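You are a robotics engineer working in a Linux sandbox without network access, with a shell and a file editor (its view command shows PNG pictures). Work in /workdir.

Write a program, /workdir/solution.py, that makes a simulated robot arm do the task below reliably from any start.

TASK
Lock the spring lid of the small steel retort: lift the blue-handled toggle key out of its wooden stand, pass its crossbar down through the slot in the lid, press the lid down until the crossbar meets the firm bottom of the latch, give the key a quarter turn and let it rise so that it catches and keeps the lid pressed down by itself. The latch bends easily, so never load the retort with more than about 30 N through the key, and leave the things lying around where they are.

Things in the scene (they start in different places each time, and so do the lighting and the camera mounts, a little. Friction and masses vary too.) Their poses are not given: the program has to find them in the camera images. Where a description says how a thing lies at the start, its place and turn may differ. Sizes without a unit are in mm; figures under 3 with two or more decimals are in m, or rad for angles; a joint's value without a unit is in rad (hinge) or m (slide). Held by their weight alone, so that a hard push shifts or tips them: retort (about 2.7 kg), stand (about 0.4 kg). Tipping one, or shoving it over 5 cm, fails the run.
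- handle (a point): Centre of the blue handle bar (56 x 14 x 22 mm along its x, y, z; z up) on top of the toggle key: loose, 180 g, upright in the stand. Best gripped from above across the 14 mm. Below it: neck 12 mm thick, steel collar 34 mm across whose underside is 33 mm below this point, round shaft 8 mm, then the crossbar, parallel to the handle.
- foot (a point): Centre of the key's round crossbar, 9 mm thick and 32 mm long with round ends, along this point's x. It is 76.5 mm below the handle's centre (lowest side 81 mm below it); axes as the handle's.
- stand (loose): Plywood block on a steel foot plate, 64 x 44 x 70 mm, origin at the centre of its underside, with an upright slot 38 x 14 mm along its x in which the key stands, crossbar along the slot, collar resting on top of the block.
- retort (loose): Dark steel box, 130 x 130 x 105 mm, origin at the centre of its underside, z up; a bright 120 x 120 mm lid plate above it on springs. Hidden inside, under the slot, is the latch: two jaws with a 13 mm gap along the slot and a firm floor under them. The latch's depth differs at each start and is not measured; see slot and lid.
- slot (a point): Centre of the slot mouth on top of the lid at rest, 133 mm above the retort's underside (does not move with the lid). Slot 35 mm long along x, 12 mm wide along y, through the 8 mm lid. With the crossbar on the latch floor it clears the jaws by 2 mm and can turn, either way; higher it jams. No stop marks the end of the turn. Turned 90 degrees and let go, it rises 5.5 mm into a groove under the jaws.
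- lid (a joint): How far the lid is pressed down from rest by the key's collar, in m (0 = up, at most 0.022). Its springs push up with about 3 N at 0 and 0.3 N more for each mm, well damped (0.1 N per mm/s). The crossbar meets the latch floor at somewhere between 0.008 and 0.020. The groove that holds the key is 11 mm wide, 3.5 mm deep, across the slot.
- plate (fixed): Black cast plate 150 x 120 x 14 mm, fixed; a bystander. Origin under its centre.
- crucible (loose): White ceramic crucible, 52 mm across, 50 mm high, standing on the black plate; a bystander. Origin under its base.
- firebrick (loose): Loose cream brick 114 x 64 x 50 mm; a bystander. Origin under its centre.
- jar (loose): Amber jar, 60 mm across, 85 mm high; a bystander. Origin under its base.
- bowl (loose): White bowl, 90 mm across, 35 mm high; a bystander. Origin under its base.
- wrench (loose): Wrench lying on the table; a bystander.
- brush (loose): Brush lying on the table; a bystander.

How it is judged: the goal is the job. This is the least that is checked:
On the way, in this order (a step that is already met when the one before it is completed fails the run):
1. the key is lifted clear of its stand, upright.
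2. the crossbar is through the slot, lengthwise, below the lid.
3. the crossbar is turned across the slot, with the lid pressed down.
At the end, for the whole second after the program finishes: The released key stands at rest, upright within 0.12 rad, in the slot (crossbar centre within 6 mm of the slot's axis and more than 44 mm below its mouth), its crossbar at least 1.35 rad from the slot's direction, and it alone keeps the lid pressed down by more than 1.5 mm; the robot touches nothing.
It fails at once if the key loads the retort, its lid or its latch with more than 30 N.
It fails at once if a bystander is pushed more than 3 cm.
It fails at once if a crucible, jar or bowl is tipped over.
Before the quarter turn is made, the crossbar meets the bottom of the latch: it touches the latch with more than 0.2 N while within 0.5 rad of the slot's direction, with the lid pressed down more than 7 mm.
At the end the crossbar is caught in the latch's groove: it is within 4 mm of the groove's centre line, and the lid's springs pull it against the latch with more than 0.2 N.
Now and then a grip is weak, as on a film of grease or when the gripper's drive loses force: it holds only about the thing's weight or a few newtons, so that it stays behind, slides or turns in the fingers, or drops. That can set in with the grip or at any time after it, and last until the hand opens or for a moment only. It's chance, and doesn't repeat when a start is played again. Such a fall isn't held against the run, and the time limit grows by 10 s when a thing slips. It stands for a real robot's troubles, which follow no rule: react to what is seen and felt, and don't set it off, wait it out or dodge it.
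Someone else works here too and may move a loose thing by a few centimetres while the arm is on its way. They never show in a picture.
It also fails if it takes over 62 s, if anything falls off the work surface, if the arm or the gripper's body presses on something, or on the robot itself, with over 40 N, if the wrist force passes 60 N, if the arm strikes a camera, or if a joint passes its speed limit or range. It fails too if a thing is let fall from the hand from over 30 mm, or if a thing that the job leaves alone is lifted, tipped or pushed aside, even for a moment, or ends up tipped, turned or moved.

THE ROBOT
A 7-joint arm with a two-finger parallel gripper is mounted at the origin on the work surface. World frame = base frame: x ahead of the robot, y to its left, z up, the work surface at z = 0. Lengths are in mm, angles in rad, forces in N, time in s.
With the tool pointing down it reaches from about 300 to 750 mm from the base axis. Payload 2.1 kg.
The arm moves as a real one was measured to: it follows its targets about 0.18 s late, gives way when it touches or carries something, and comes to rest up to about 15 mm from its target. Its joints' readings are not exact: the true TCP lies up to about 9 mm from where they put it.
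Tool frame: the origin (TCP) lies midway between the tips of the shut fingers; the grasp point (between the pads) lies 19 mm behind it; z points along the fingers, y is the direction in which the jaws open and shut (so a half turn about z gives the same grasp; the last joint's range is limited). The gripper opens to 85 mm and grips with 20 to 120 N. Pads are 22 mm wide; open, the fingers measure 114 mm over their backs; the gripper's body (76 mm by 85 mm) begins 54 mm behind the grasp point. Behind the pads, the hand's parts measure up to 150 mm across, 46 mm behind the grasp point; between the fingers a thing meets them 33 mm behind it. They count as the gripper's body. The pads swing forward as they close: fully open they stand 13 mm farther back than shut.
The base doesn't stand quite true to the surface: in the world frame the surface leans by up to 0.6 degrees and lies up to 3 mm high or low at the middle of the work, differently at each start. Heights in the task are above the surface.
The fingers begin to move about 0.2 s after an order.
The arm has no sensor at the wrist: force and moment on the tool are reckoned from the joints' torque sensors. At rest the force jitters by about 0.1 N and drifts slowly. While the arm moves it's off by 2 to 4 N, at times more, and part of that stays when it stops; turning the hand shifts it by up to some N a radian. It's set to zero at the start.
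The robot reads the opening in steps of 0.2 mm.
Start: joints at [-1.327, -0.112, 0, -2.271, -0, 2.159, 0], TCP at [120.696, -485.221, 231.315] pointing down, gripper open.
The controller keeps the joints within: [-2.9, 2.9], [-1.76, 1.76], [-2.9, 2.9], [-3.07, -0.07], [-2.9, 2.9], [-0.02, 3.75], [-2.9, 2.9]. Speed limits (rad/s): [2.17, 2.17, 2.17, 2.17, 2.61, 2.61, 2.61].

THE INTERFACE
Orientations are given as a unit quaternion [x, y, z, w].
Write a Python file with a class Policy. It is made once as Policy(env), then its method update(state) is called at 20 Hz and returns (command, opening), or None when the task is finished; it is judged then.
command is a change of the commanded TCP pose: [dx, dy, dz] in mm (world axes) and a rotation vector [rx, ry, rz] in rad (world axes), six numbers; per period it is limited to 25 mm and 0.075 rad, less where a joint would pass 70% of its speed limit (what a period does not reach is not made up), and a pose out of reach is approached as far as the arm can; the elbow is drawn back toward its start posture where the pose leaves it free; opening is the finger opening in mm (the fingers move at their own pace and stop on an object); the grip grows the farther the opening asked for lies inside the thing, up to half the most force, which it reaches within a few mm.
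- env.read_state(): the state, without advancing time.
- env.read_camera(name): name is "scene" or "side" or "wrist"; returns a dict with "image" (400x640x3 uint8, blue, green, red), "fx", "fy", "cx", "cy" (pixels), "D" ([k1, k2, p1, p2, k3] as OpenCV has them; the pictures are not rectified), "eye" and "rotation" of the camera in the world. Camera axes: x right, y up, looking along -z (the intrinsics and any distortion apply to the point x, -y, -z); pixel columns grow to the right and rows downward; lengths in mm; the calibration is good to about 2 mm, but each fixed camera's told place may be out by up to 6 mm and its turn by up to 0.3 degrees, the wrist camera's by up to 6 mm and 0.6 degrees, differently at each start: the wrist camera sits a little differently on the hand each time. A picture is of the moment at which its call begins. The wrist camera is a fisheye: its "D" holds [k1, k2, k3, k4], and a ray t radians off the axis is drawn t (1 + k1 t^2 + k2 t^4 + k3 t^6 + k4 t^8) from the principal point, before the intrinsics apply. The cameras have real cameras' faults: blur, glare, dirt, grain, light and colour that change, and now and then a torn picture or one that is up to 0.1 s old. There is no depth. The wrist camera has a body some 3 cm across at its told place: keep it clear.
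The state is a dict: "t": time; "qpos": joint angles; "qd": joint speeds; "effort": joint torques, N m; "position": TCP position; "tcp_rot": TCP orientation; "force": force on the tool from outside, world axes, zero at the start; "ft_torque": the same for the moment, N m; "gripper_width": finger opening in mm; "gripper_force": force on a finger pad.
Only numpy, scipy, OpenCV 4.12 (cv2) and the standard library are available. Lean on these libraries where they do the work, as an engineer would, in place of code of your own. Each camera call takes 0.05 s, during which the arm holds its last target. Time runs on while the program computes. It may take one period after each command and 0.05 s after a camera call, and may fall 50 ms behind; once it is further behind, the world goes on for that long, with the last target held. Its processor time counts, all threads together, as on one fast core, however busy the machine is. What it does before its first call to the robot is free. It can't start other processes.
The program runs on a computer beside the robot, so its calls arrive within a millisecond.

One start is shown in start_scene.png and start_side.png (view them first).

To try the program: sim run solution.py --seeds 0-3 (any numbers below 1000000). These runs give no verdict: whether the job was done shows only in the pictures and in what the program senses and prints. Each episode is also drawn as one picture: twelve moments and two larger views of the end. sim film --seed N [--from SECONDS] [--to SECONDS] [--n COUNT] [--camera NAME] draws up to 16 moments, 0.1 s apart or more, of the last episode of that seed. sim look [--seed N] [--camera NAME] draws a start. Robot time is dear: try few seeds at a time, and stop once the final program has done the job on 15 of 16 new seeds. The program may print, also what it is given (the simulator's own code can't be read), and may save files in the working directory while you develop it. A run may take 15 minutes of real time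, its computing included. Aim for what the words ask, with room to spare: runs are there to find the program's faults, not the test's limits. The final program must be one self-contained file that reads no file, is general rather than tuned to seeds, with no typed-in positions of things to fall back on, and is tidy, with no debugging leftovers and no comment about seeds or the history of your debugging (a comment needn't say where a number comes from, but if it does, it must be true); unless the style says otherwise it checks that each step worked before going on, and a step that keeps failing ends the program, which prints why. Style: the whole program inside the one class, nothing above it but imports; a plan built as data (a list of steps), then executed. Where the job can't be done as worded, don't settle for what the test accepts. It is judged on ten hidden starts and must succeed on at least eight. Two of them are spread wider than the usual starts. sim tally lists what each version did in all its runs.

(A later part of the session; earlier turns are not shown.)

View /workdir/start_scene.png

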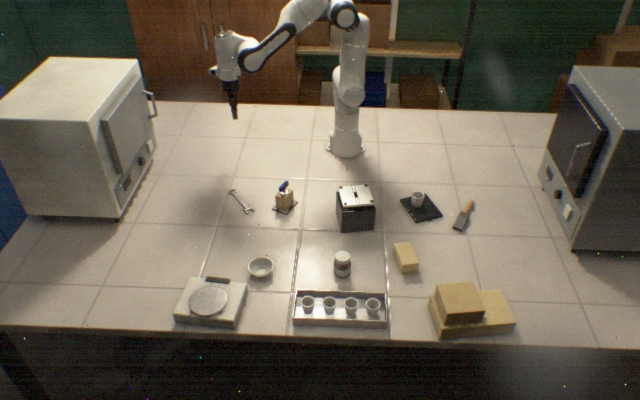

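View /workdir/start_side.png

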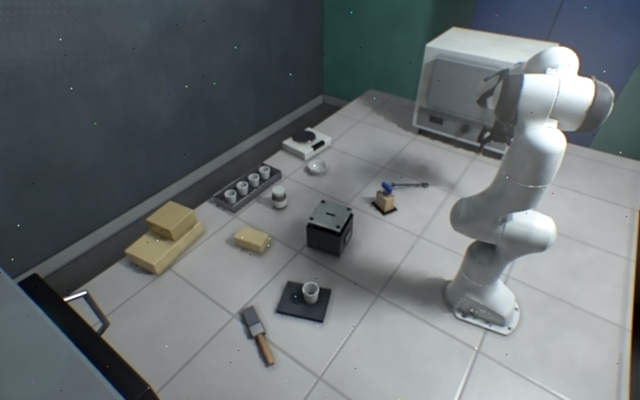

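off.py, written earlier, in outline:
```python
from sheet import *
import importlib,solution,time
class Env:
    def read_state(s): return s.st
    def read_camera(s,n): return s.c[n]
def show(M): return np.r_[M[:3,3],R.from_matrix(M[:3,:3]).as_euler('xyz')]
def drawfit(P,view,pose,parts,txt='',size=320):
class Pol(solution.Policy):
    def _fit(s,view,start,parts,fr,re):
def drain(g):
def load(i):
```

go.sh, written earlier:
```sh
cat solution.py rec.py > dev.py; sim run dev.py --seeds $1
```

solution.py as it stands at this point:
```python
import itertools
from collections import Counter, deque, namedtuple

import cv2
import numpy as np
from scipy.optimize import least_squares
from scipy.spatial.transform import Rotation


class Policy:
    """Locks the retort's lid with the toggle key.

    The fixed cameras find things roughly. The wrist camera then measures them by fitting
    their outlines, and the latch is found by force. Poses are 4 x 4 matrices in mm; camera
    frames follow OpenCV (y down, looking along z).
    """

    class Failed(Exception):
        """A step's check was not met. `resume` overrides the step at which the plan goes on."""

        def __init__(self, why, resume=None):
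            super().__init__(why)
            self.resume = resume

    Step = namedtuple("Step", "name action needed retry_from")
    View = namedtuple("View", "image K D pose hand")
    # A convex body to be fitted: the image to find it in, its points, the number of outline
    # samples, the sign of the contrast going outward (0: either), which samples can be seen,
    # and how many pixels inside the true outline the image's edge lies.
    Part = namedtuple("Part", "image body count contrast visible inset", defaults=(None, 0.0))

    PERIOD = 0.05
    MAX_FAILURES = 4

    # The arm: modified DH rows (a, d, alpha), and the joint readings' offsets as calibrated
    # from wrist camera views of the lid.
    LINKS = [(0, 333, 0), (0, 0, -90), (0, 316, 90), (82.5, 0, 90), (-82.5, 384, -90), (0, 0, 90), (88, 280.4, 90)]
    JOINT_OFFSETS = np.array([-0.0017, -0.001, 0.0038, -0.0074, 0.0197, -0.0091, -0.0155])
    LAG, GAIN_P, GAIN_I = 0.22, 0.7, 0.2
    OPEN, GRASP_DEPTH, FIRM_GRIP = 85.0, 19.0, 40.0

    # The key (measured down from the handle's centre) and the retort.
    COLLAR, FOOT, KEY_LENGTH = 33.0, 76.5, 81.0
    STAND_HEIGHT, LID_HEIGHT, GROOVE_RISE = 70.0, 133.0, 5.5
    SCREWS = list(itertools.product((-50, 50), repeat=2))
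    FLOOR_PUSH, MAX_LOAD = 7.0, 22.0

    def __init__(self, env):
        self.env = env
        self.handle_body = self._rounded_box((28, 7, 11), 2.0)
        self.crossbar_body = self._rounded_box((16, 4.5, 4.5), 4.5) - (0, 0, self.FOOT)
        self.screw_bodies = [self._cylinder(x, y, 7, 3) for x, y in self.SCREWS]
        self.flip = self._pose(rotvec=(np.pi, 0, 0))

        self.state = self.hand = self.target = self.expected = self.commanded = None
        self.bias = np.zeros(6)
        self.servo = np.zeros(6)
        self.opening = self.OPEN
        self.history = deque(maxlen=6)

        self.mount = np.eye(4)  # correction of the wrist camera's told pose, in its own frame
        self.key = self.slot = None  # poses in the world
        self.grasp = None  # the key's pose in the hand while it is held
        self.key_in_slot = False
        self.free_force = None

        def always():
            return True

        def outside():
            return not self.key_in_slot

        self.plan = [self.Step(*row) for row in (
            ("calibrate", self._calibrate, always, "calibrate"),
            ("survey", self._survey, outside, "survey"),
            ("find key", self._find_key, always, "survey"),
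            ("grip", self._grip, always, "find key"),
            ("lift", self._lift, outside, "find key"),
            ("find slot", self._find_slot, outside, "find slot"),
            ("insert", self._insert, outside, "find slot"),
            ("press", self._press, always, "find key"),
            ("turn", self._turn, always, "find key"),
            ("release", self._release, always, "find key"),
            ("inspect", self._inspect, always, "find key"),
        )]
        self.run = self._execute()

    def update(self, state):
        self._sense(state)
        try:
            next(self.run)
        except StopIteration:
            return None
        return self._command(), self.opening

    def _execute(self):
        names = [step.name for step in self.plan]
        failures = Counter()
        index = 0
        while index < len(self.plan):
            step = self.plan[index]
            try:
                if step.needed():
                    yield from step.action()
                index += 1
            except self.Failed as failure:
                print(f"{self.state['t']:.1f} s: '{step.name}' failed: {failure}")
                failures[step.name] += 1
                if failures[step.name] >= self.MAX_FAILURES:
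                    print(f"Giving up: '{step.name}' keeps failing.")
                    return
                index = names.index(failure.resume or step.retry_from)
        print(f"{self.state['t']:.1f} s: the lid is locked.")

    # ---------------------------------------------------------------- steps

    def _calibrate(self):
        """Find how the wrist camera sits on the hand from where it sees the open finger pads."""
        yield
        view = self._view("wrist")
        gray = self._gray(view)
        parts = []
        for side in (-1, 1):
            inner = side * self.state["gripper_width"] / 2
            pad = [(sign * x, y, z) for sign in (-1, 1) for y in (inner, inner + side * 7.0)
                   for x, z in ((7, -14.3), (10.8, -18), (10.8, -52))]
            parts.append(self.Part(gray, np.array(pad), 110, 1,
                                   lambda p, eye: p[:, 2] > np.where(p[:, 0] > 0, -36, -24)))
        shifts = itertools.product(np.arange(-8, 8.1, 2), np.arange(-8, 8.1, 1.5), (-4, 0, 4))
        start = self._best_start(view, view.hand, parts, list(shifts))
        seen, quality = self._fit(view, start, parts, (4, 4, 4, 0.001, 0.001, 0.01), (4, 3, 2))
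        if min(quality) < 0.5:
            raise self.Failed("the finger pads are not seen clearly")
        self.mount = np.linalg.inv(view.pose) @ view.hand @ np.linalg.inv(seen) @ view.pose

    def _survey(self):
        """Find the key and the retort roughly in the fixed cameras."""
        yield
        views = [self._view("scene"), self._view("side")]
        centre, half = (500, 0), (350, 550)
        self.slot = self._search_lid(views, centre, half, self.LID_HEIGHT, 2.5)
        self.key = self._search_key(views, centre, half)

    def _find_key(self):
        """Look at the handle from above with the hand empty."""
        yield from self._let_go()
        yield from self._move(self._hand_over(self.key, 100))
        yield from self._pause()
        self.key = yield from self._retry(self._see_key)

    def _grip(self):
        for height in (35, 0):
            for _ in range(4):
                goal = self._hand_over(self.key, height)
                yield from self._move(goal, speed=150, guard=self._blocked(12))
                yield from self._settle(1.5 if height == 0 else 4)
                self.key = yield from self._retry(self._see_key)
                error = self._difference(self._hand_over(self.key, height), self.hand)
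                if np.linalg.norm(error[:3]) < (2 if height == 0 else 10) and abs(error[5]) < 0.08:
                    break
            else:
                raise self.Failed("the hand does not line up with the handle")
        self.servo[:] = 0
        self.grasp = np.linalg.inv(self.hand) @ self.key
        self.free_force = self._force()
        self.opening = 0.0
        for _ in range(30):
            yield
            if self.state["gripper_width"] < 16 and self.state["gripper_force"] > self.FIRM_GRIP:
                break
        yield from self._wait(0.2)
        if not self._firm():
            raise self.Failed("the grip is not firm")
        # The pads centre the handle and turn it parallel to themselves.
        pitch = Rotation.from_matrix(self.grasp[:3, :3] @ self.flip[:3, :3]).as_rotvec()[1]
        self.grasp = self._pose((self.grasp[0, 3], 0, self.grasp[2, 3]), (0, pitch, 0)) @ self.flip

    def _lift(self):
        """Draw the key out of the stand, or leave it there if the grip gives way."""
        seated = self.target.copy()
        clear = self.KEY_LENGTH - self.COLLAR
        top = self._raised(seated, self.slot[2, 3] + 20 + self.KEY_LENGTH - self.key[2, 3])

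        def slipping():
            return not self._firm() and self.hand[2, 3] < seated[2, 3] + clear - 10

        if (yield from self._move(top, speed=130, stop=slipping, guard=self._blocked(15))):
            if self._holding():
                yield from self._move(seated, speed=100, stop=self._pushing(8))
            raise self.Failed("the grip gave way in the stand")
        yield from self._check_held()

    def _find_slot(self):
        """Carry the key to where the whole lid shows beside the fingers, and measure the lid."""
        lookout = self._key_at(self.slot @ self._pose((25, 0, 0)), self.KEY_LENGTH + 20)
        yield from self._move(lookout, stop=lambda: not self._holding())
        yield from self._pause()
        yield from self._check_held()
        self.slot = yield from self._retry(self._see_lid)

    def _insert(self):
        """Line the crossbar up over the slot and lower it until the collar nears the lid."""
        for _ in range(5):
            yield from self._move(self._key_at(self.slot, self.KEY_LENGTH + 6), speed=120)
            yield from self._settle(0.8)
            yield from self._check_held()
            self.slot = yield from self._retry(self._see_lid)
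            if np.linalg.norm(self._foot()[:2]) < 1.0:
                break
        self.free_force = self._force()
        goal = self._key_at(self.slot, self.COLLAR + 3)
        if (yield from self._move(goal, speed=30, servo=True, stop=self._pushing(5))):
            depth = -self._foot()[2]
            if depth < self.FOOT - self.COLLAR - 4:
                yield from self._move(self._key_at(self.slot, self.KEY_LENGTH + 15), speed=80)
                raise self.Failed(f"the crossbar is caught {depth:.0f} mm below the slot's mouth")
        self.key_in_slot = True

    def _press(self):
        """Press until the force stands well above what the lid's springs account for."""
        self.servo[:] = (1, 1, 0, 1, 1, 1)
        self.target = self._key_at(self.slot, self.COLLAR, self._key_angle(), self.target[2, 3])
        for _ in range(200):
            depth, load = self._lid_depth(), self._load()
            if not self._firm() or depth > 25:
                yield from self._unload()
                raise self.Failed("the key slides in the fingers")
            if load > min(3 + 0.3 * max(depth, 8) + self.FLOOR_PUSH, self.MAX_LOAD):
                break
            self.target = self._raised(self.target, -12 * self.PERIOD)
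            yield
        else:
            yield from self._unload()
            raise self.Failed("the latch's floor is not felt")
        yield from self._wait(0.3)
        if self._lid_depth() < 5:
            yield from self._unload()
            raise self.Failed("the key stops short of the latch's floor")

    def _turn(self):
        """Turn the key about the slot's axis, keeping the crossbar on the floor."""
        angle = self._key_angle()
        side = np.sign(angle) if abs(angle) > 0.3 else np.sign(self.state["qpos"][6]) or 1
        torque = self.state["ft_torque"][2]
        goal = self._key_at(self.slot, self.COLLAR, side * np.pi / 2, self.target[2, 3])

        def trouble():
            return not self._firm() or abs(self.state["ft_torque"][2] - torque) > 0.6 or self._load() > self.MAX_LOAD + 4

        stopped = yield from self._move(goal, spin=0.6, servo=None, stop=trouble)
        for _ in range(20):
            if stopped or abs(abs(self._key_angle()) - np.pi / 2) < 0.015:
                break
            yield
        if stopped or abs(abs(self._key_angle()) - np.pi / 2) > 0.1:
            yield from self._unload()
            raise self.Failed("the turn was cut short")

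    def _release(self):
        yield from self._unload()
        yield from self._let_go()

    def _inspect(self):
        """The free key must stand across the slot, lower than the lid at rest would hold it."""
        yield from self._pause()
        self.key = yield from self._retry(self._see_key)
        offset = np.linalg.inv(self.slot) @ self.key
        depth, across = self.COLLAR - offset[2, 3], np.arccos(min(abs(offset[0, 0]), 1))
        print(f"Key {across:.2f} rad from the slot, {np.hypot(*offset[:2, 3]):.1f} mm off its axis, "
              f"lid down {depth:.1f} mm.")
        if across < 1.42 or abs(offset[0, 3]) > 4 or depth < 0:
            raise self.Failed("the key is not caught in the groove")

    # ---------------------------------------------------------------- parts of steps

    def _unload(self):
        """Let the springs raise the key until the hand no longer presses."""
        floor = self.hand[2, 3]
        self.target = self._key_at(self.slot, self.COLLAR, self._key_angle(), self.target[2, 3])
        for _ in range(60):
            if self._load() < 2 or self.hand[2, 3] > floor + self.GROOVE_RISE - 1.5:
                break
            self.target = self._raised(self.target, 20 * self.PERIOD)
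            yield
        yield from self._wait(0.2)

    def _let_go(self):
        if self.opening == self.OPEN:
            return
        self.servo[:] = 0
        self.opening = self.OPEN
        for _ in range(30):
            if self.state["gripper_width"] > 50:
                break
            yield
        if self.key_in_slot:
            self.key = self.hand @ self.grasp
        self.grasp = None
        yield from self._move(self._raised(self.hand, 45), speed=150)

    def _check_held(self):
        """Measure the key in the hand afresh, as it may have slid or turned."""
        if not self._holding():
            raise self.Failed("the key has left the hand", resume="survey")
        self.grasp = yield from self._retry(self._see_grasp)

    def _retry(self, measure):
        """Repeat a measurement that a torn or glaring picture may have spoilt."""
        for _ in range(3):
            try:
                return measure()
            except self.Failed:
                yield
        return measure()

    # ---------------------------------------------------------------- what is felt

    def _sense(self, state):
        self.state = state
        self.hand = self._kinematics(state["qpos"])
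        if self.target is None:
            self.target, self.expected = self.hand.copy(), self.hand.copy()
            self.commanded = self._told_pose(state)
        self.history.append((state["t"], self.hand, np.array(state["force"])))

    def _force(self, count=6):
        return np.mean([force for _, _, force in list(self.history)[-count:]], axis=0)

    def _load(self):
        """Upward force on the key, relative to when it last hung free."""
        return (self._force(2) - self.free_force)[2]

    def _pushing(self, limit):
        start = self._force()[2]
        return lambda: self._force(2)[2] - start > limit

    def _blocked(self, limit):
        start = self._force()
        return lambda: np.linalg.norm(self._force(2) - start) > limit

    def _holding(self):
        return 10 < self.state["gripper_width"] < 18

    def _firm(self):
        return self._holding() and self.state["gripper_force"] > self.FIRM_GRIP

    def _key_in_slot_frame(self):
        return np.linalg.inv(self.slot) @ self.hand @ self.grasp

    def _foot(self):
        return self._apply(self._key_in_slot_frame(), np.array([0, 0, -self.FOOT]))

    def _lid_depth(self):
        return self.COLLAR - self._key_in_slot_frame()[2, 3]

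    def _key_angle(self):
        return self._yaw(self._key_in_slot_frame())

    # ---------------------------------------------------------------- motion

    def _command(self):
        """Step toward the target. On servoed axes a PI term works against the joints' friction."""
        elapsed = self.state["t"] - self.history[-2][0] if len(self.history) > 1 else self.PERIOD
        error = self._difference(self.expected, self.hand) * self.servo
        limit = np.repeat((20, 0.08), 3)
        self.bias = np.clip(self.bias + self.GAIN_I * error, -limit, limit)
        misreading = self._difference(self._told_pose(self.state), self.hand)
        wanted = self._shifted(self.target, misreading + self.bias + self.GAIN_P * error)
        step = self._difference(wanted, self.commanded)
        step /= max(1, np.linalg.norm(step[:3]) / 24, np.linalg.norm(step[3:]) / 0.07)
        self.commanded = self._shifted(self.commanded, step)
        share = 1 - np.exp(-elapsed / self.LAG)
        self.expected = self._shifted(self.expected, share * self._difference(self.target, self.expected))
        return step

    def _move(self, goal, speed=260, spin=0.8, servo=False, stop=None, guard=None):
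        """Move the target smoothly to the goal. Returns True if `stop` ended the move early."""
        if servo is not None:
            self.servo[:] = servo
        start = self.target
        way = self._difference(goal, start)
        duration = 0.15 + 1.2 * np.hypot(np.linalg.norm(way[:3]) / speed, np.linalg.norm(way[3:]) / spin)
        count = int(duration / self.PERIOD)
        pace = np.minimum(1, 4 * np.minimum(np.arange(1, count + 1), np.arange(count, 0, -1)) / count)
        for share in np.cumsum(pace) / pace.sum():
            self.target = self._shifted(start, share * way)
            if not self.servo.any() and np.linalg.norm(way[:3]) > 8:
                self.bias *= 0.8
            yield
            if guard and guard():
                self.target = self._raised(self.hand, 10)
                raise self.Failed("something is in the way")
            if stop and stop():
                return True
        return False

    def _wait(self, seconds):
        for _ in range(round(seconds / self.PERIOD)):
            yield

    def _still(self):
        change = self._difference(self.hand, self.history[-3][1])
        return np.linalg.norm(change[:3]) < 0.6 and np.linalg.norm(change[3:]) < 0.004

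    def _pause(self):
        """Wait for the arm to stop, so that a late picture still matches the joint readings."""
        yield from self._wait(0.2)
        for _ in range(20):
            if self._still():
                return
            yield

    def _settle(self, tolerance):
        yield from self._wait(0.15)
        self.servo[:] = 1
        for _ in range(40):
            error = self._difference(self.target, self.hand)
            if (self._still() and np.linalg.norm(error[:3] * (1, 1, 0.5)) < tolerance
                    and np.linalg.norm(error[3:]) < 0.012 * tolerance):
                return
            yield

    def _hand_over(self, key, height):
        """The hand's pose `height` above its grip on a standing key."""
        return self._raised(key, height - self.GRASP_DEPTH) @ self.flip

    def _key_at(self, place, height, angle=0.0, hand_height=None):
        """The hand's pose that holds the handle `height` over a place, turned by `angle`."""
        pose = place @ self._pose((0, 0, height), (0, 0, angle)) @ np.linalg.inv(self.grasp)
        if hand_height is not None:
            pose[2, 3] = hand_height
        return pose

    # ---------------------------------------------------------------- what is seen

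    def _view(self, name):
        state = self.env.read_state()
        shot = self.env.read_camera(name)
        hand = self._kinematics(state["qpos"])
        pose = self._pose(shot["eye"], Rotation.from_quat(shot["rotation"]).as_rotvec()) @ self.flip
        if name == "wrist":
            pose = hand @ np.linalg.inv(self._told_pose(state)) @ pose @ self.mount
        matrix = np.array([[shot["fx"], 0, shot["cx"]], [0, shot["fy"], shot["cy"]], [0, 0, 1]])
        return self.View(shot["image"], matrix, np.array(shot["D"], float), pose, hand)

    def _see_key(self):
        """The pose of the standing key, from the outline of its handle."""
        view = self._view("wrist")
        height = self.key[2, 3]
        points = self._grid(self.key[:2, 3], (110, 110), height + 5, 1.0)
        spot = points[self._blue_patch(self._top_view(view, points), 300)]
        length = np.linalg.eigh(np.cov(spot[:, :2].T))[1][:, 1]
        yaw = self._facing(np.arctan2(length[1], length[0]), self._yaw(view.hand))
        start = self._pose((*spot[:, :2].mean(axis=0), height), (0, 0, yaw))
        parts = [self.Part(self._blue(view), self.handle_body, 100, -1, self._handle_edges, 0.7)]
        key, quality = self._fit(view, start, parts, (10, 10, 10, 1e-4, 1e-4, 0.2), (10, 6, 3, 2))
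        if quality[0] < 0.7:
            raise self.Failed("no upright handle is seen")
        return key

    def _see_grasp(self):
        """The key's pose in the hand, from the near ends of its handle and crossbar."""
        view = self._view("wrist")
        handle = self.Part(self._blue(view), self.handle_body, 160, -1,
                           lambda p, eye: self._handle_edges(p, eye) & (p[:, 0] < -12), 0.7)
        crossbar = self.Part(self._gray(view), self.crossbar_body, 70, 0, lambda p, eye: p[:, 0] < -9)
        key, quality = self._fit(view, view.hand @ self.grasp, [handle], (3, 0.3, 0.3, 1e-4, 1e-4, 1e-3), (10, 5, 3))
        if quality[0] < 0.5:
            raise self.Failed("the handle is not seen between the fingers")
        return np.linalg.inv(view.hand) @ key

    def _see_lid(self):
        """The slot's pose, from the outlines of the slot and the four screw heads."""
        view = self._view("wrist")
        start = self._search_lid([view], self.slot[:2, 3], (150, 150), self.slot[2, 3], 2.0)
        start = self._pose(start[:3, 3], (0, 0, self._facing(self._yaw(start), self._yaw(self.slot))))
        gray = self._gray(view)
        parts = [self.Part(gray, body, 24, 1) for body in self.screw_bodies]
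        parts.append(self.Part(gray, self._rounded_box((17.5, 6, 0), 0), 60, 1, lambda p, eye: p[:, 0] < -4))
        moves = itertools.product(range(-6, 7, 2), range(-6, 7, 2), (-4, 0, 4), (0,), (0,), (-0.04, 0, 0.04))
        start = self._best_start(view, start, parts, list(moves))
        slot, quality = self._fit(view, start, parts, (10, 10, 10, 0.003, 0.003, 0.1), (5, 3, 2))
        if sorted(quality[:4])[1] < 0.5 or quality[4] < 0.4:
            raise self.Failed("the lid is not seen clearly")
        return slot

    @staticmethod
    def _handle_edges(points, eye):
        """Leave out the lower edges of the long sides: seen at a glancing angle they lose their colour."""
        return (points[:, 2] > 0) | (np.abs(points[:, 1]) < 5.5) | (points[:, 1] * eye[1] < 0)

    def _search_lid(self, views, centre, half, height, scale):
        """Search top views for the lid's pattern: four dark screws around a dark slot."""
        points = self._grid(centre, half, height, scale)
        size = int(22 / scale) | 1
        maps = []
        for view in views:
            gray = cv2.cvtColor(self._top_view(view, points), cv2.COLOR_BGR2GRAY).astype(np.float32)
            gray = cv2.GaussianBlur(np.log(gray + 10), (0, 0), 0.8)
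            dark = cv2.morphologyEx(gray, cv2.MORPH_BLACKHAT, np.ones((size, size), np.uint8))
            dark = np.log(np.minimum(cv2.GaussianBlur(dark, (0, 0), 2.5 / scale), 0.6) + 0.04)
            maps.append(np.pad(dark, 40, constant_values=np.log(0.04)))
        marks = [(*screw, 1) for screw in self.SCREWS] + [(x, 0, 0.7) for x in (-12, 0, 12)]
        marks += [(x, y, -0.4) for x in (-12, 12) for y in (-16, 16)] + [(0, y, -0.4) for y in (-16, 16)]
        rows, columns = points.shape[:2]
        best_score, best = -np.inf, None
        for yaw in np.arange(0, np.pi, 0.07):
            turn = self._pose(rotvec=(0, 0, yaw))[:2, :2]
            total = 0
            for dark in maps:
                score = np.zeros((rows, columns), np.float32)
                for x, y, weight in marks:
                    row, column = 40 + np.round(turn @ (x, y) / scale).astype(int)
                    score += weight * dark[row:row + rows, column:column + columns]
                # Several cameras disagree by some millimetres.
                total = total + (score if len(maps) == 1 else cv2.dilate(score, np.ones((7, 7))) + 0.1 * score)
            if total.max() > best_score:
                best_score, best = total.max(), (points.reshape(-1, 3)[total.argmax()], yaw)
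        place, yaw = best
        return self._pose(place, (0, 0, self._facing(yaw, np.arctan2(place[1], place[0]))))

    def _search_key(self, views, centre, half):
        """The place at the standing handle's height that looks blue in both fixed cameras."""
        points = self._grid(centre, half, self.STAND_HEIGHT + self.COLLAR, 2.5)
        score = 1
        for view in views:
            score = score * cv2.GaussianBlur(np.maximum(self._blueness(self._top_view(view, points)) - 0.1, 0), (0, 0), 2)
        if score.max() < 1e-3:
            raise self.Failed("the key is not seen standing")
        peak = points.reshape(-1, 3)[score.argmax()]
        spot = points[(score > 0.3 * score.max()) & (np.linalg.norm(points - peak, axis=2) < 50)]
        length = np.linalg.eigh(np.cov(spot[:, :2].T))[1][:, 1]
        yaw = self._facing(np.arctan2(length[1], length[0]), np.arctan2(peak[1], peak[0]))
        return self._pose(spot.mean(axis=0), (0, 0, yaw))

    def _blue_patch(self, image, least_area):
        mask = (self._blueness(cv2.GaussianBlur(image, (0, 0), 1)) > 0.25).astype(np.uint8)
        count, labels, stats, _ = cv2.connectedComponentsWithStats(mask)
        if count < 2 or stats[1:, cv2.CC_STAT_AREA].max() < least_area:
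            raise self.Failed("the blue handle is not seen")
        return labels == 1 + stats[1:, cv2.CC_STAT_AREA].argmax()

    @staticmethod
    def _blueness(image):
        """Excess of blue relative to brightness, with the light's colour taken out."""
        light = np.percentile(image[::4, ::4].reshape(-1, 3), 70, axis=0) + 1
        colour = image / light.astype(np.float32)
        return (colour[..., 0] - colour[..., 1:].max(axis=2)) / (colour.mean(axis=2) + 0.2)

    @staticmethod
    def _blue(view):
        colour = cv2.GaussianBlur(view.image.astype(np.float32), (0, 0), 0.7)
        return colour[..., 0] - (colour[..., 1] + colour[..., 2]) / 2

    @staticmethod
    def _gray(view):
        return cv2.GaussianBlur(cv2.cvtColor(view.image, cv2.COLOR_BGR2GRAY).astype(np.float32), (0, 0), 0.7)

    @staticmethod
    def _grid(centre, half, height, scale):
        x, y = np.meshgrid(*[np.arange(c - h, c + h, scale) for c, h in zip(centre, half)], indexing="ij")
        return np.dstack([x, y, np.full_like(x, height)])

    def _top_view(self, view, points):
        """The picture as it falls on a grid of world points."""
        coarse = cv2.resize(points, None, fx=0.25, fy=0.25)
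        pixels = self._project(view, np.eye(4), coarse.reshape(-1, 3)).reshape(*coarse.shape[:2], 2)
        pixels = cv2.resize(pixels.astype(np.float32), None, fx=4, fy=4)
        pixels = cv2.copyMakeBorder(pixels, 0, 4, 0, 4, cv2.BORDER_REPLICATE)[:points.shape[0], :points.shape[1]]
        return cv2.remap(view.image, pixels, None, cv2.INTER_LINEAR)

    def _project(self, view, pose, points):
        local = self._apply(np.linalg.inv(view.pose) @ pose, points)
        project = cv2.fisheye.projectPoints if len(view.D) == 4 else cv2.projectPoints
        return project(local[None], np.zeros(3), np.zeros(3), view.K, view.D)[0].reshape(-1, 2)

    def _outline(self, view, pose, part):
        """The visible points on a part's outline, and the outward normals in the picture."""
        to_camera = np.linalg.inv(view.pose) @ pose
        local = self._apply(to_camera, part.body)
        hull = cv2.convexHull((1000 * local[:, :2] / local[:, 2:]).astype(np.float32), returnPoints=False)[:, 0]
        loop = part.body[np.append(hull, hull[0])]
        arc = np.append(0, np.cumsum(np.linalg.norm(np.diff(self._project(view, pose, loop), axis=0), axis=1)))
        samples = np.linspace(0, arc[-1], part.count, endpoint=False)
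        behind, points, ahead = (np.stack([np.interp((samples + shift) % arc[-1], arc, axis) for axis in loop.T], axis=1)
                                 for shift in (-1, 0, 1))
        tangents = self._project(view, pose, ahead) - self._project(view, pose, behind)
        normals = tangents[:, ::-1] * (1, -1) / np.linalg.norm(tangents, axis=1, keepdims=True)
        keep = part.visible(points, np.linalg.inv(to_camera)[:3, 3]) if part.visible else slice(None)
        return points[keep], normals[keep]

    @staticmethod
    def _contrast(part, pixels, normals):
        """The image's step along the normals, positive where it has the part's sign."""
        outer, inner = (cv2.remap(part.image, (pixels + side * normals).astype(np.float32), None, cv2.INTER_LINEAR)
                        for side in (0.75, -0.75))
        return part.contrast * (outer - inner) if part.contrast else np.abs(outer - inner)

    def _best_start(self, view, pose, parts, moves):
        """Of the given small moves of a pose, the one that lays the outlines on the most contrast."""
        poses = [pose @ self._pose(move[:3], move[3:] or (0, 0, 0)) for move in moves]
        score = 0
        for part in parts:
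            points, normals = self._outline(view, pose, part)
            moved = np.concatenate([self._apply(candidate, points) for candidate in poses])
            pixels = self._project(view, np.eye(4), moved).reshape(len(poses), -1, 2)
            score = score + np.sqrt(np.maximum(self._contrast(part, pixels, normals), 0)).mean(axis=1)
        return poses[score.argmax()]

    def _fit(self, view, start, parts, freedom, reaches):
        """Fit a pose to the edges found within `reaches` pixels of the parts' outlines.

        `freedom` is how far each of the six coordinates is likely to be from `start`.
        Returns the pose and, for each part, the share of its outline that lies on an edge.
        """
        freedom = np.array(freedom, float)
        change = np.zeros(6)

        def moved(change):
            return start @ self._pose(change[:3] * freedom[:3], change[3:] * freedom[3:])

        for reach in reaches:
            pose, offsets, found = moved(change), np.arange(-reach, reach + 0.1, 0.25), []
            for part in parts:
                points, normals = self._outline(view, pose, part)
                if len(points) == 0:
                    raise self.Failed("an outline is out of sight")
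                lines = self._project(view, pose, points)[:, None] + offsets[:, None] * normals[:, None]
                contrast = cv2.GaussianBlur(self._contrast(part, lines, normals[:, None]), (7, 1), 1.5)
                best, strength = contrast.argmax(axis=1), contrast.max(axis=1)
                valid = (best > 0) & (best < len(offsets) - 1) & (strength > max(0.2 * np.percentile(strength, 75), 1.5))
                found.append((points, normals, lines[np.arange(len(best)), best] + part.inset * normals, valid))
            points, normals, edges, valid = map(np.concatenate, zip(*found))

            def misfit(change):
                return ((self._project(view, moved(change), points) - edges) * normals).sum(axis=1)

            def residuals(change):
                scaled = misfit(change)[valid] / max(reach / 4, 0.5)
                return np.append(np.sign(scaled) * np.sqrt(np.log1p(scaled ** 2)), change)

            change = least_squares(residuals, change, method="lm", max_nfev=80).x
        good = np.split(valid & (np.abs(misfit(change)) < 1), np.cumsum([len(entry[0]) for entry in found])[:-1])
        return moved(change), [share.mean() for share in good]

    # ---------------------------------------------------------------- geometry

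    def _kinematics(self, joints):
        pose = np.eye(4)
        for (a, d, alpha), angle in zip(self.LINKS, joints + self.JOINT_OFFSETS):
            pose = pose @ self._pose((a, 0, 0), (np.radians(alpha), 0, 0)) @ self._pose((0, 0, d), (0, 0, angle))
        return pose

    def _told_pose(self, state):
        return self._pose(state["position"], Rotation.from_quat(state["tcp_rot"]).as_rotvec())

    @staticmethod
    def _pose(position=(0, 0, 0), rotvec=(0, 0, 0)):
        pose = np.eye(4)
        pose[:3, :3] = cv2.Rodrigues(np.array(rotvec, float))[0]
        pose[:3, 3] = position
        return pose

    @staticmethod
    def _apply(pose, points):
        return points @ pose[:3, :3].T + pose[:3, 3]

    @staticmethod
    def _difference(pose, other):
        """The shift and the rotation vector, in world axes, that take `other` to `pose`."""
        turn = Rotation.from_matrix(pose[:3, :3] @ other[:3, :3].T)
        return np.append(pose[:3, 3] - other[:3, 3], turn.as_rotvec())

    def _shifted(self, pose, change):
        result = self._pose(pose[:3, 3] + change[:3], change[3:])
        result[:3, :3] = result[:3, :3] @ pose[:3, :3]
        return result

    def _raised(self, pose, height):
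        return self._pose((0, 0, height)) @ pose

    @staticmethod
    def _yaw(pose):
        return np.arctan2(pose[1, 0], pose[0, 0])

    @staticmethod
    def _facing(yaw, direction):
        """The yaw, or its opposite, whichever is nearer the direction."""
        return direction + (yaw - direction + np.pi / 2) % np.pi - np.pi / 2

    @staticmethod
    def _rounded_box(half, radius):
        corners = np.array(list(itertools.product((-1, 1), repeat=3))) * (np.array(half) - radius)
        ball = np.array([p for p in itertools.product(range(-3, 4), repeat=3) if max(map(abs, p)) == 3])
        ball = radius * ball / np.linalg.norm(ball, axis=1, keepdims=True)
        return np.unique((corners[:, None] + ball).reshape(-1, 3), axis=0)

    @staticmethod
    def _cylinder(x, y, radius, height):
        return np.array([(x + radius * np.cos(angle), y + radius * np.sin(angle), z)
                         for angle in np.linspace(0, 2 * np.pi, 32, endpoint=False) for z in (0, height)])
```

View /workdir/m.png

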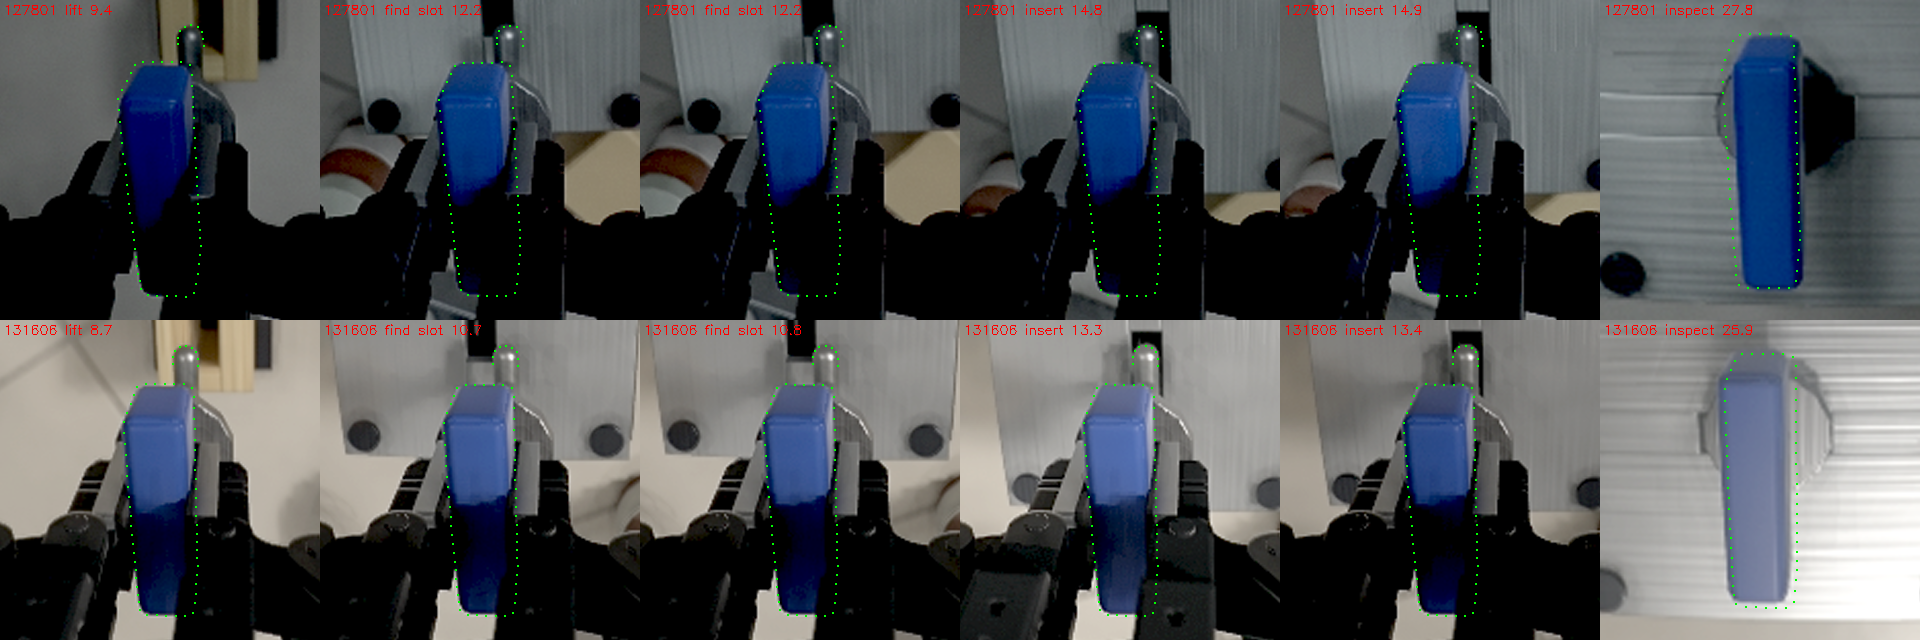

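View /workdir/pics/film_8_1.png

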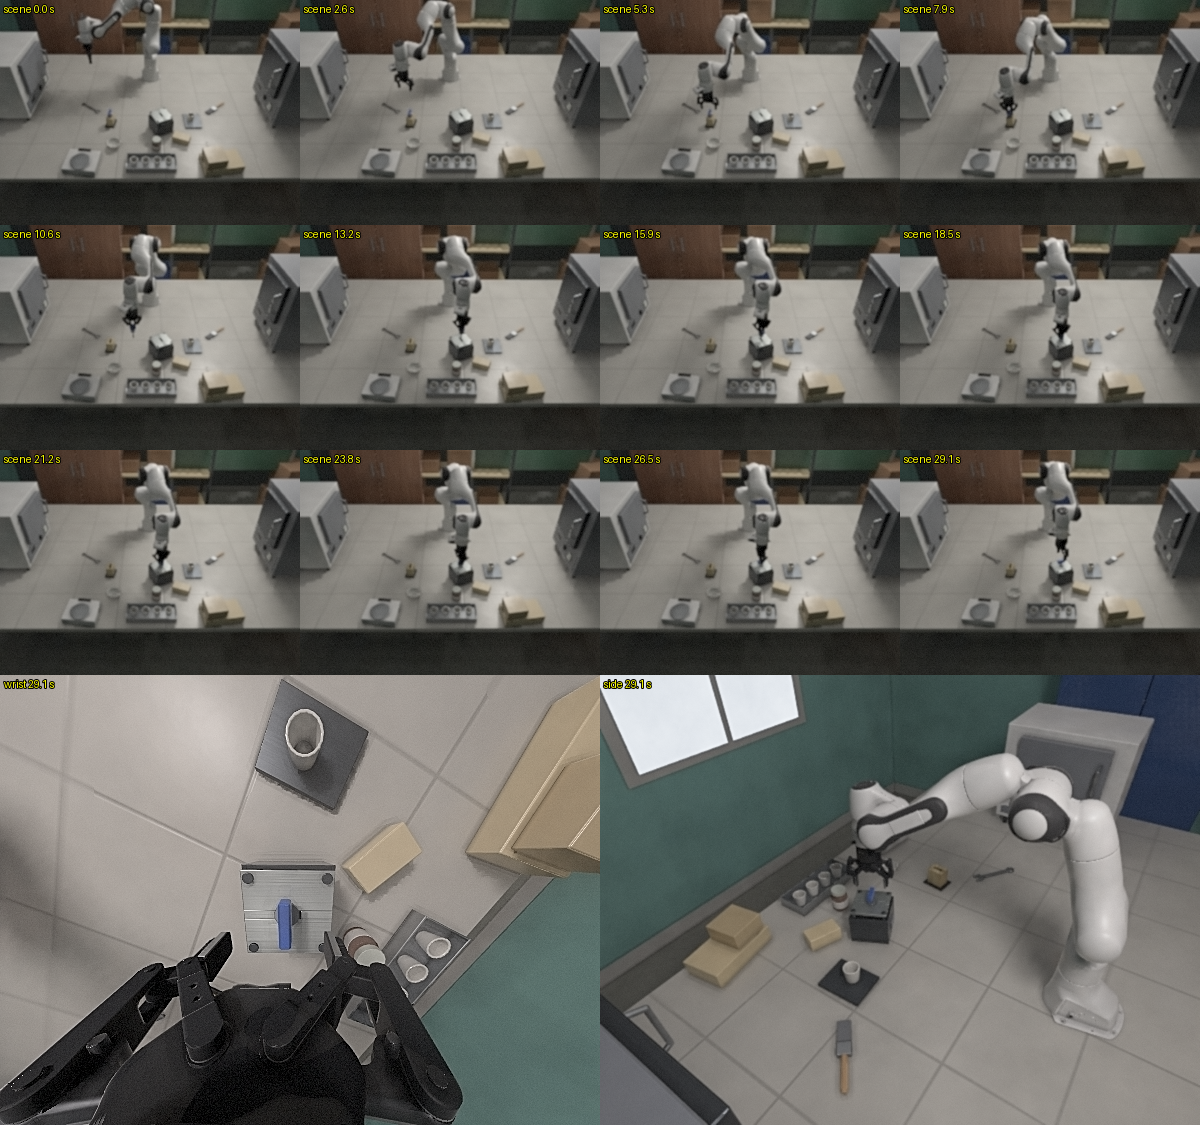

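```bash
cd /workdir; cat > t8.py <<'E'
from off import *
from scipy.optimize import least_squares
def simax(t,u,x0,p):
    w,z,T,f,g=p;dt=.005;tt=np.arange(t[0],t[-1],dt);U=np.interp(tt-T,t,u);x=x0;v=0;X=[]
    for k in U:
        v+=dt*(w*w*(k+g-x)-2*z*w*v);d=dt*w*w*f;v=0 if abs(v)<d else v-np.sign(v)*d;x+=v*dt;X.append(x)
    return np.interp(t,tt,X)
for i in(127801,131606):
    L,_=load(i);L=[l for l in L if l['step'] in('grip','lift','find slot','insert')]
    t=np.array([l['t'] for l in L]);u=np.array([l['cmd'][:3,3] for l in L]);x=np.array([l['position'] for l in L])
    for a in range(3):
        s=least_squares(lambda p:simax(t,u[:,a],x[0,a],p)-x[:,a],[8,.6,.06,2,0],diff_step=.02,x_scale=[2,.2,.02,1,1],loss='soft_l1');print(a,s.x,s.fun.std())
E
python3 t8.py
```

```text
0 [10.807  2.379 -0.166  1.219  0.166] 3.6492850573800992
1 [ 6.089  0.478  0.038  1.999 -0.887] 0.7548228845184386
2 [31.301  0.743  0.213  2.37  -2.094] 1.7112967846521794
0 [18.911  1.104  0.038  6.1   -1.312] 1.9428714607076063
1 [ 6.852  0.447  0.068  1.931 -0.599] 0.7867025178136056
2 [17.812  1.006  0.153  1.863 -2.48 ] 1.8485459947609306
```

```bash
cd /workdir; cat > t9.py <<'E'
import numpy as np,itertools
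def run(p,kp,ki,ks,kd,step,x0):
    w,z,T,f=p;dt=.005;x=x0;v=0;U=[x0*0]*int(T/dt+1);ref=exp=b=0;xp=x;out=[];ep=0
    for k in range(50):
        ref=step*min(1,(k+1)/8);e=exp-x;vv=abs(x-xp)/.05;xp=x
        b+=(ki+ks/(1+(vv/2)**2))*e;u=ref+b+kp*e+kd*(e-ep)/.05;ep=e;exp+=(ref-exp)*(1-np.exp(-.05/.2))
        for j in range(10):
            U.append(u);c=U.pop(0);v+=dt*(w*w*(c-x)-2*z*w*v);d=dt*w*w*f;v=0 if abs(v)<d else v-np.sign(v)*d;x+=v*dt
        out.append(x-step)
    o=np.abs(out);return o[14:30].mean()+o[30:].mean()
res=[]
for g in itertools.product((0,.3,.7,1),(.03,.08,.14,.2),(0,.15,.3,.5),(0,.04,.08)):
    res.append((np.mean([run(p,*g,s,x0) for p in((6.5,.46,.05,2),(6.5,.46,.05,5),(15,1,.13,2.5),(12,1,.05,6)) for s,x0 in((25,0),(2,0),(0,2),(25,-2),(1,0))]),g))
res.sort();print(*res[:12],sep='\n');print([r for r in res if r[1]==(.7,.2,0,0)])
E
python3 t9.py
```

```text
(np.float64(0.5226160765775061), (1, 0.08, 0.3, 0.08))
(np.float64(0.5354032537582445), (1, 0.14, 0.15, 0.08))
(np.float64(0.5740529782995645), (1, 0.2, 0.15, 0.08))
(np.float64(0.5766290640792712), (0.7, 0.14, 0.15, 0.08))
(np.float64(0.5893614369136162), (1, 0.03, 0.3, 0.08))
(np.float64(0.6046533679693187), (0.7, 0.08, 0.3, 0.08))
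(np.float64(0.6137527061764422), (1, 0.14, 0.3, 0.08))
(np.float64(0.6276168283956762), (1, 0.03, 0.3, 0.04))
(np.float64(0.6616576499356128), (0.7, 0.03, 0.3, 0.08))
(np.float64(0.6939848674374554), (1, 0.08, 0.3, 0.04))
(np.float64(0.6992151717177167), (0.7, 0.03, 0.3, 0.04))
(np.float64(0.7036853684015425), (1, 0.03, 0.5, 0.08))
[(np.float64(1.4892494853240177), (0.7, 0.2, 0, 0))]
```

```bash
cd /workdir; python3 - <<'E'
s=open('solution.py').read()
def rep(a,b):
    global s
    assert s.count(a)==1,a
    s=s.replace(a,b)
rep("    LAG, GAIN_P, GAIN_I = 0.22, 0.7, 0.2\n","    LAG, GAIN_P, GAIN_I, GAIN_STUCK, GAIN_D = 0.22, 0.8, 0.1, 0.2, 0.07\n")
rep('''        self.bias = np.zeros(6)
''','''        self.bias, self.error = np.zeros(6), np.zeros(6)
''')
a=s.index("    def _command(self)");b=s.index("        step = self._difference(wanted")
s=s[:a]+'''    def _command(self):
        """Step toward the target. On servoed axes a PID term works against the joints' friction."""
        then, hand_then, _ = self.history[max(-2, -len(self.history))]
        elapsed = max(self.state["t"] - then, self.PERIOD)
        error = self._difference(self.expected, self.hand)
        rate, self.error = (error - self.error) / elapsed, error
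        stuck = 1 / (1 + (self._difference(self.hand, hand_then) / elapsed / np.repeat((2, 0.01), 3)) ** 2)
        limit = np.repeat((15, 0.08), 3)
        self.bias = np.clip(self.bias + self.servo * (self.GAIN_I + self.GAIN_STUCK * stuck) * error, -limit, limit)
        correction = self.bias + self.servo * (self.GAIN_P * error + self.GAIN_D * rate)
        misreading = self._difference(self._told_pose(self.state), self.hand)
        wanted = self._shifted(self.target, misreading + correction)
'''+s[b:]
rep("speed=260","speed=330")
rep("self.slot @ self._pose((25, 0, 0)), self.KEY_LENGTH + 20)","self.slot @ self._pose((12, 0, 0)), self.KEY_LENGTH + 20)")
rep('''            yield from self._move(self._key_at(self.slot, self.KEY_LENGTH + 6), speed=120)
            yield from self._settle(0.8)''','''            yield from self._move(self._key_at(self.slot, self.KEY_LENGTH + 8), speed=80, servo=True)
            yield from self._settle(1.0)''')
rep("self._foot()[:2]) < 1.0","self._foot()[:2]) < 1.2")
rep('''            if self._load() < 2 or self.hand[2, 3] > floor + self.GROOVE_RISE - 1.5:
                break
            self.target = self._raised(self.target, 20 * self.PERIOD)
            yield
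        yield from self._wait(0.2)
''','''            if self._load() < 2 or self.hand[2, 3] > floor + self.GROOVE_RISE - 1.5:
                break
            self.target = self._raised(self.target, 18 * self.PERIOD)
            yield
        for _ in range(20):
            yield
            if self._still() and np.linalg.norm(self._foot()[:2]) < 0.7:
                break
''')
rep("for _ in range(60):\n            if self._load() < 2","for _ in range(80):\n            if self._load() < 2")
rep('''            return
        self.servo[:] = 0
        self.opening = self.OPEN''','''            return
        self.opening = self.OPEN''')
open('solution.py','w').write(s)
E
sh go.sh 4-9
```

```text
seed 4: ran (26.21 s, 0.06 s of it while the program computed)
  peaks (forces smoothed over 0.04 s; joint_speed as a share of its limit): {'wrist_N': 14.17, 'joint_speed': 0.25}
  printed:
    Key 1.55 rad from the slot, 1.1 mm off its axis, lid down 9.8 mm.
    24.9 s: the lid is locked.
    id 130947 calibrate@0.0 survey@0.1 find key@0.1 grip@3.1 lift@6.7 find slot@8.0 insert@9.8 press@13.1 turn@17.2 release@20.7 inspect@24.5
seed 5: ran (40.65 s, 0.05 s of it while the program computed)
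  peaks (forces smoothed over 0.04 s; joint_speed as a share of its limit): {'wrist_N': 18.79, 'joint_speed': 0.39}
  printed:
    23.9 s: 'turn' failed: the turn was cut short
    Key 1.56 rad from the slot, 2.3 mm off its axis, lid down 9.9 mm.
    39.3 s: the lid is locked.
    id 131299 calibrate@0.0 survey@0.1 find key@0.1 grip@4.1 lift@8.7 find slot@9.9 insert@11.9 press@15.8 turn@19.1 find key@23.9 grip@25.6 press@29.9 turn@33.0 release@34.8 inspect@38.9
seed 6: ran (72.97 s, 0.07 s of it while the program computed)
  peaks (forces smoothed over 0.04 s; joint_speed as a share of its limit): {'wrist_N': 17.7, 'joint_speed': 0.33}
  printed:
    9.2 s: 'lift' failed: the grip gave way in the stand
    29.4 s: 'turn' failed: the turn was cut short
    42.5 s: 'turn' failed: the turn was cut short
    47.8 s: 'grip' failed: the hand does not line up with the handle
    60.2 s: 'turn' failed: the turn was cut short
    71.7 s: 'turn' failed: the turn was cut short
    Giving up: 'turn' keeps failing.
    id 131314 calibrate@0.0 survey@0.1 find key@0.1 grip@4.4 lift@8.0 find key@9.2 grip@11.1 lift@14.3 find slot@15.6 insert@17.6 press@21.8 turn@25.5 find key@29.4 grip@31.1 press@34.3 turn@37.9 find key@42.5 grip@44.1 find key@47.8 grip@48.8 press@52.6 turn@55.9 find key@60.2 grip@61.9 press@65.2 turn@68.6
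seed 7: ran (27.31 s, 0.06 s of it while the program computed)
  peaks (forces smoothed over 0.04 s; joint_speed as a share of its limit): {'wrist_N': 17.0, 'joint_speed': 0.38}
  printed:
    Key 1.55 rad from the slot, 1.5 mm off its axis, lid down 14.2 mm.
    26.0 s: the lid is locked.
    id 129713 calibrate@0.0 survey@0.1 find key@0.1 grip@3.5 lift@6.9 find slot@8.3 insert@10.5 press@13.9 turn@18.4 release@21.8 inspect@25.6
seed 8: ran (34.26 s, 0.06 s of it while the program computed)
  peaks (forces smoothed over 0.04 s; joint_speed as a share of its limit): {'wrist_N': 14.75, 'joint_speed': 0.35}
  printed:
    8.5 s: 'lift' failed: the grip gave way in the stand
    Key 1.56 rad from the slot, 1.3 mm off its axis, lid down 12.0 mm.
    32.9 s: the lid is locked.
    id 128359 calibrate@0.0 survey@0.1 find key@0.1 grip@4.6 lift@8.3 find key@8.5 grip@10.3 lift@13.6 find slot@14.9 insert@16.7 press@20.6 turn@25.3 release@28.7 inspect@32.6
seed 9: ran (30.51 s, 0.06 s of it while the program computed)
  peaks (forces smoothed over 0.04 s; joint_speed as a share of its limit): {'wrist_N': 13.67, 'joint_speed': 0.33}
  printed:
    Key 1.56 rad from the slot, 1.8 mm off its axis, lid down 6.8 mm.
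    29.2 s: the lid is locked.
    id 129056 calibrate@0.0 survey@0.1 find key@0.1 grip@5.7 lift@9.1 find slot@10.4 insert@12.4 press@17.5 turn@21.5 release@24.9 inspect@28.8
seed 4 drawn, picture: /workdir/pics/film_14_4.png
seed 5 drawn, picture: /workdir/pics/film_14_5.png
seed 6 drawn, picture: /workdir/pics/film_14_6.png
seed 7 drawn, picture: /workdir/pics/film_14_7.png
seed 8 drawn, picture: /workdir/pics/film_14_8.png
seed 9 drawn, picture: /workdir/pics/film_14_9.png
6 run
```

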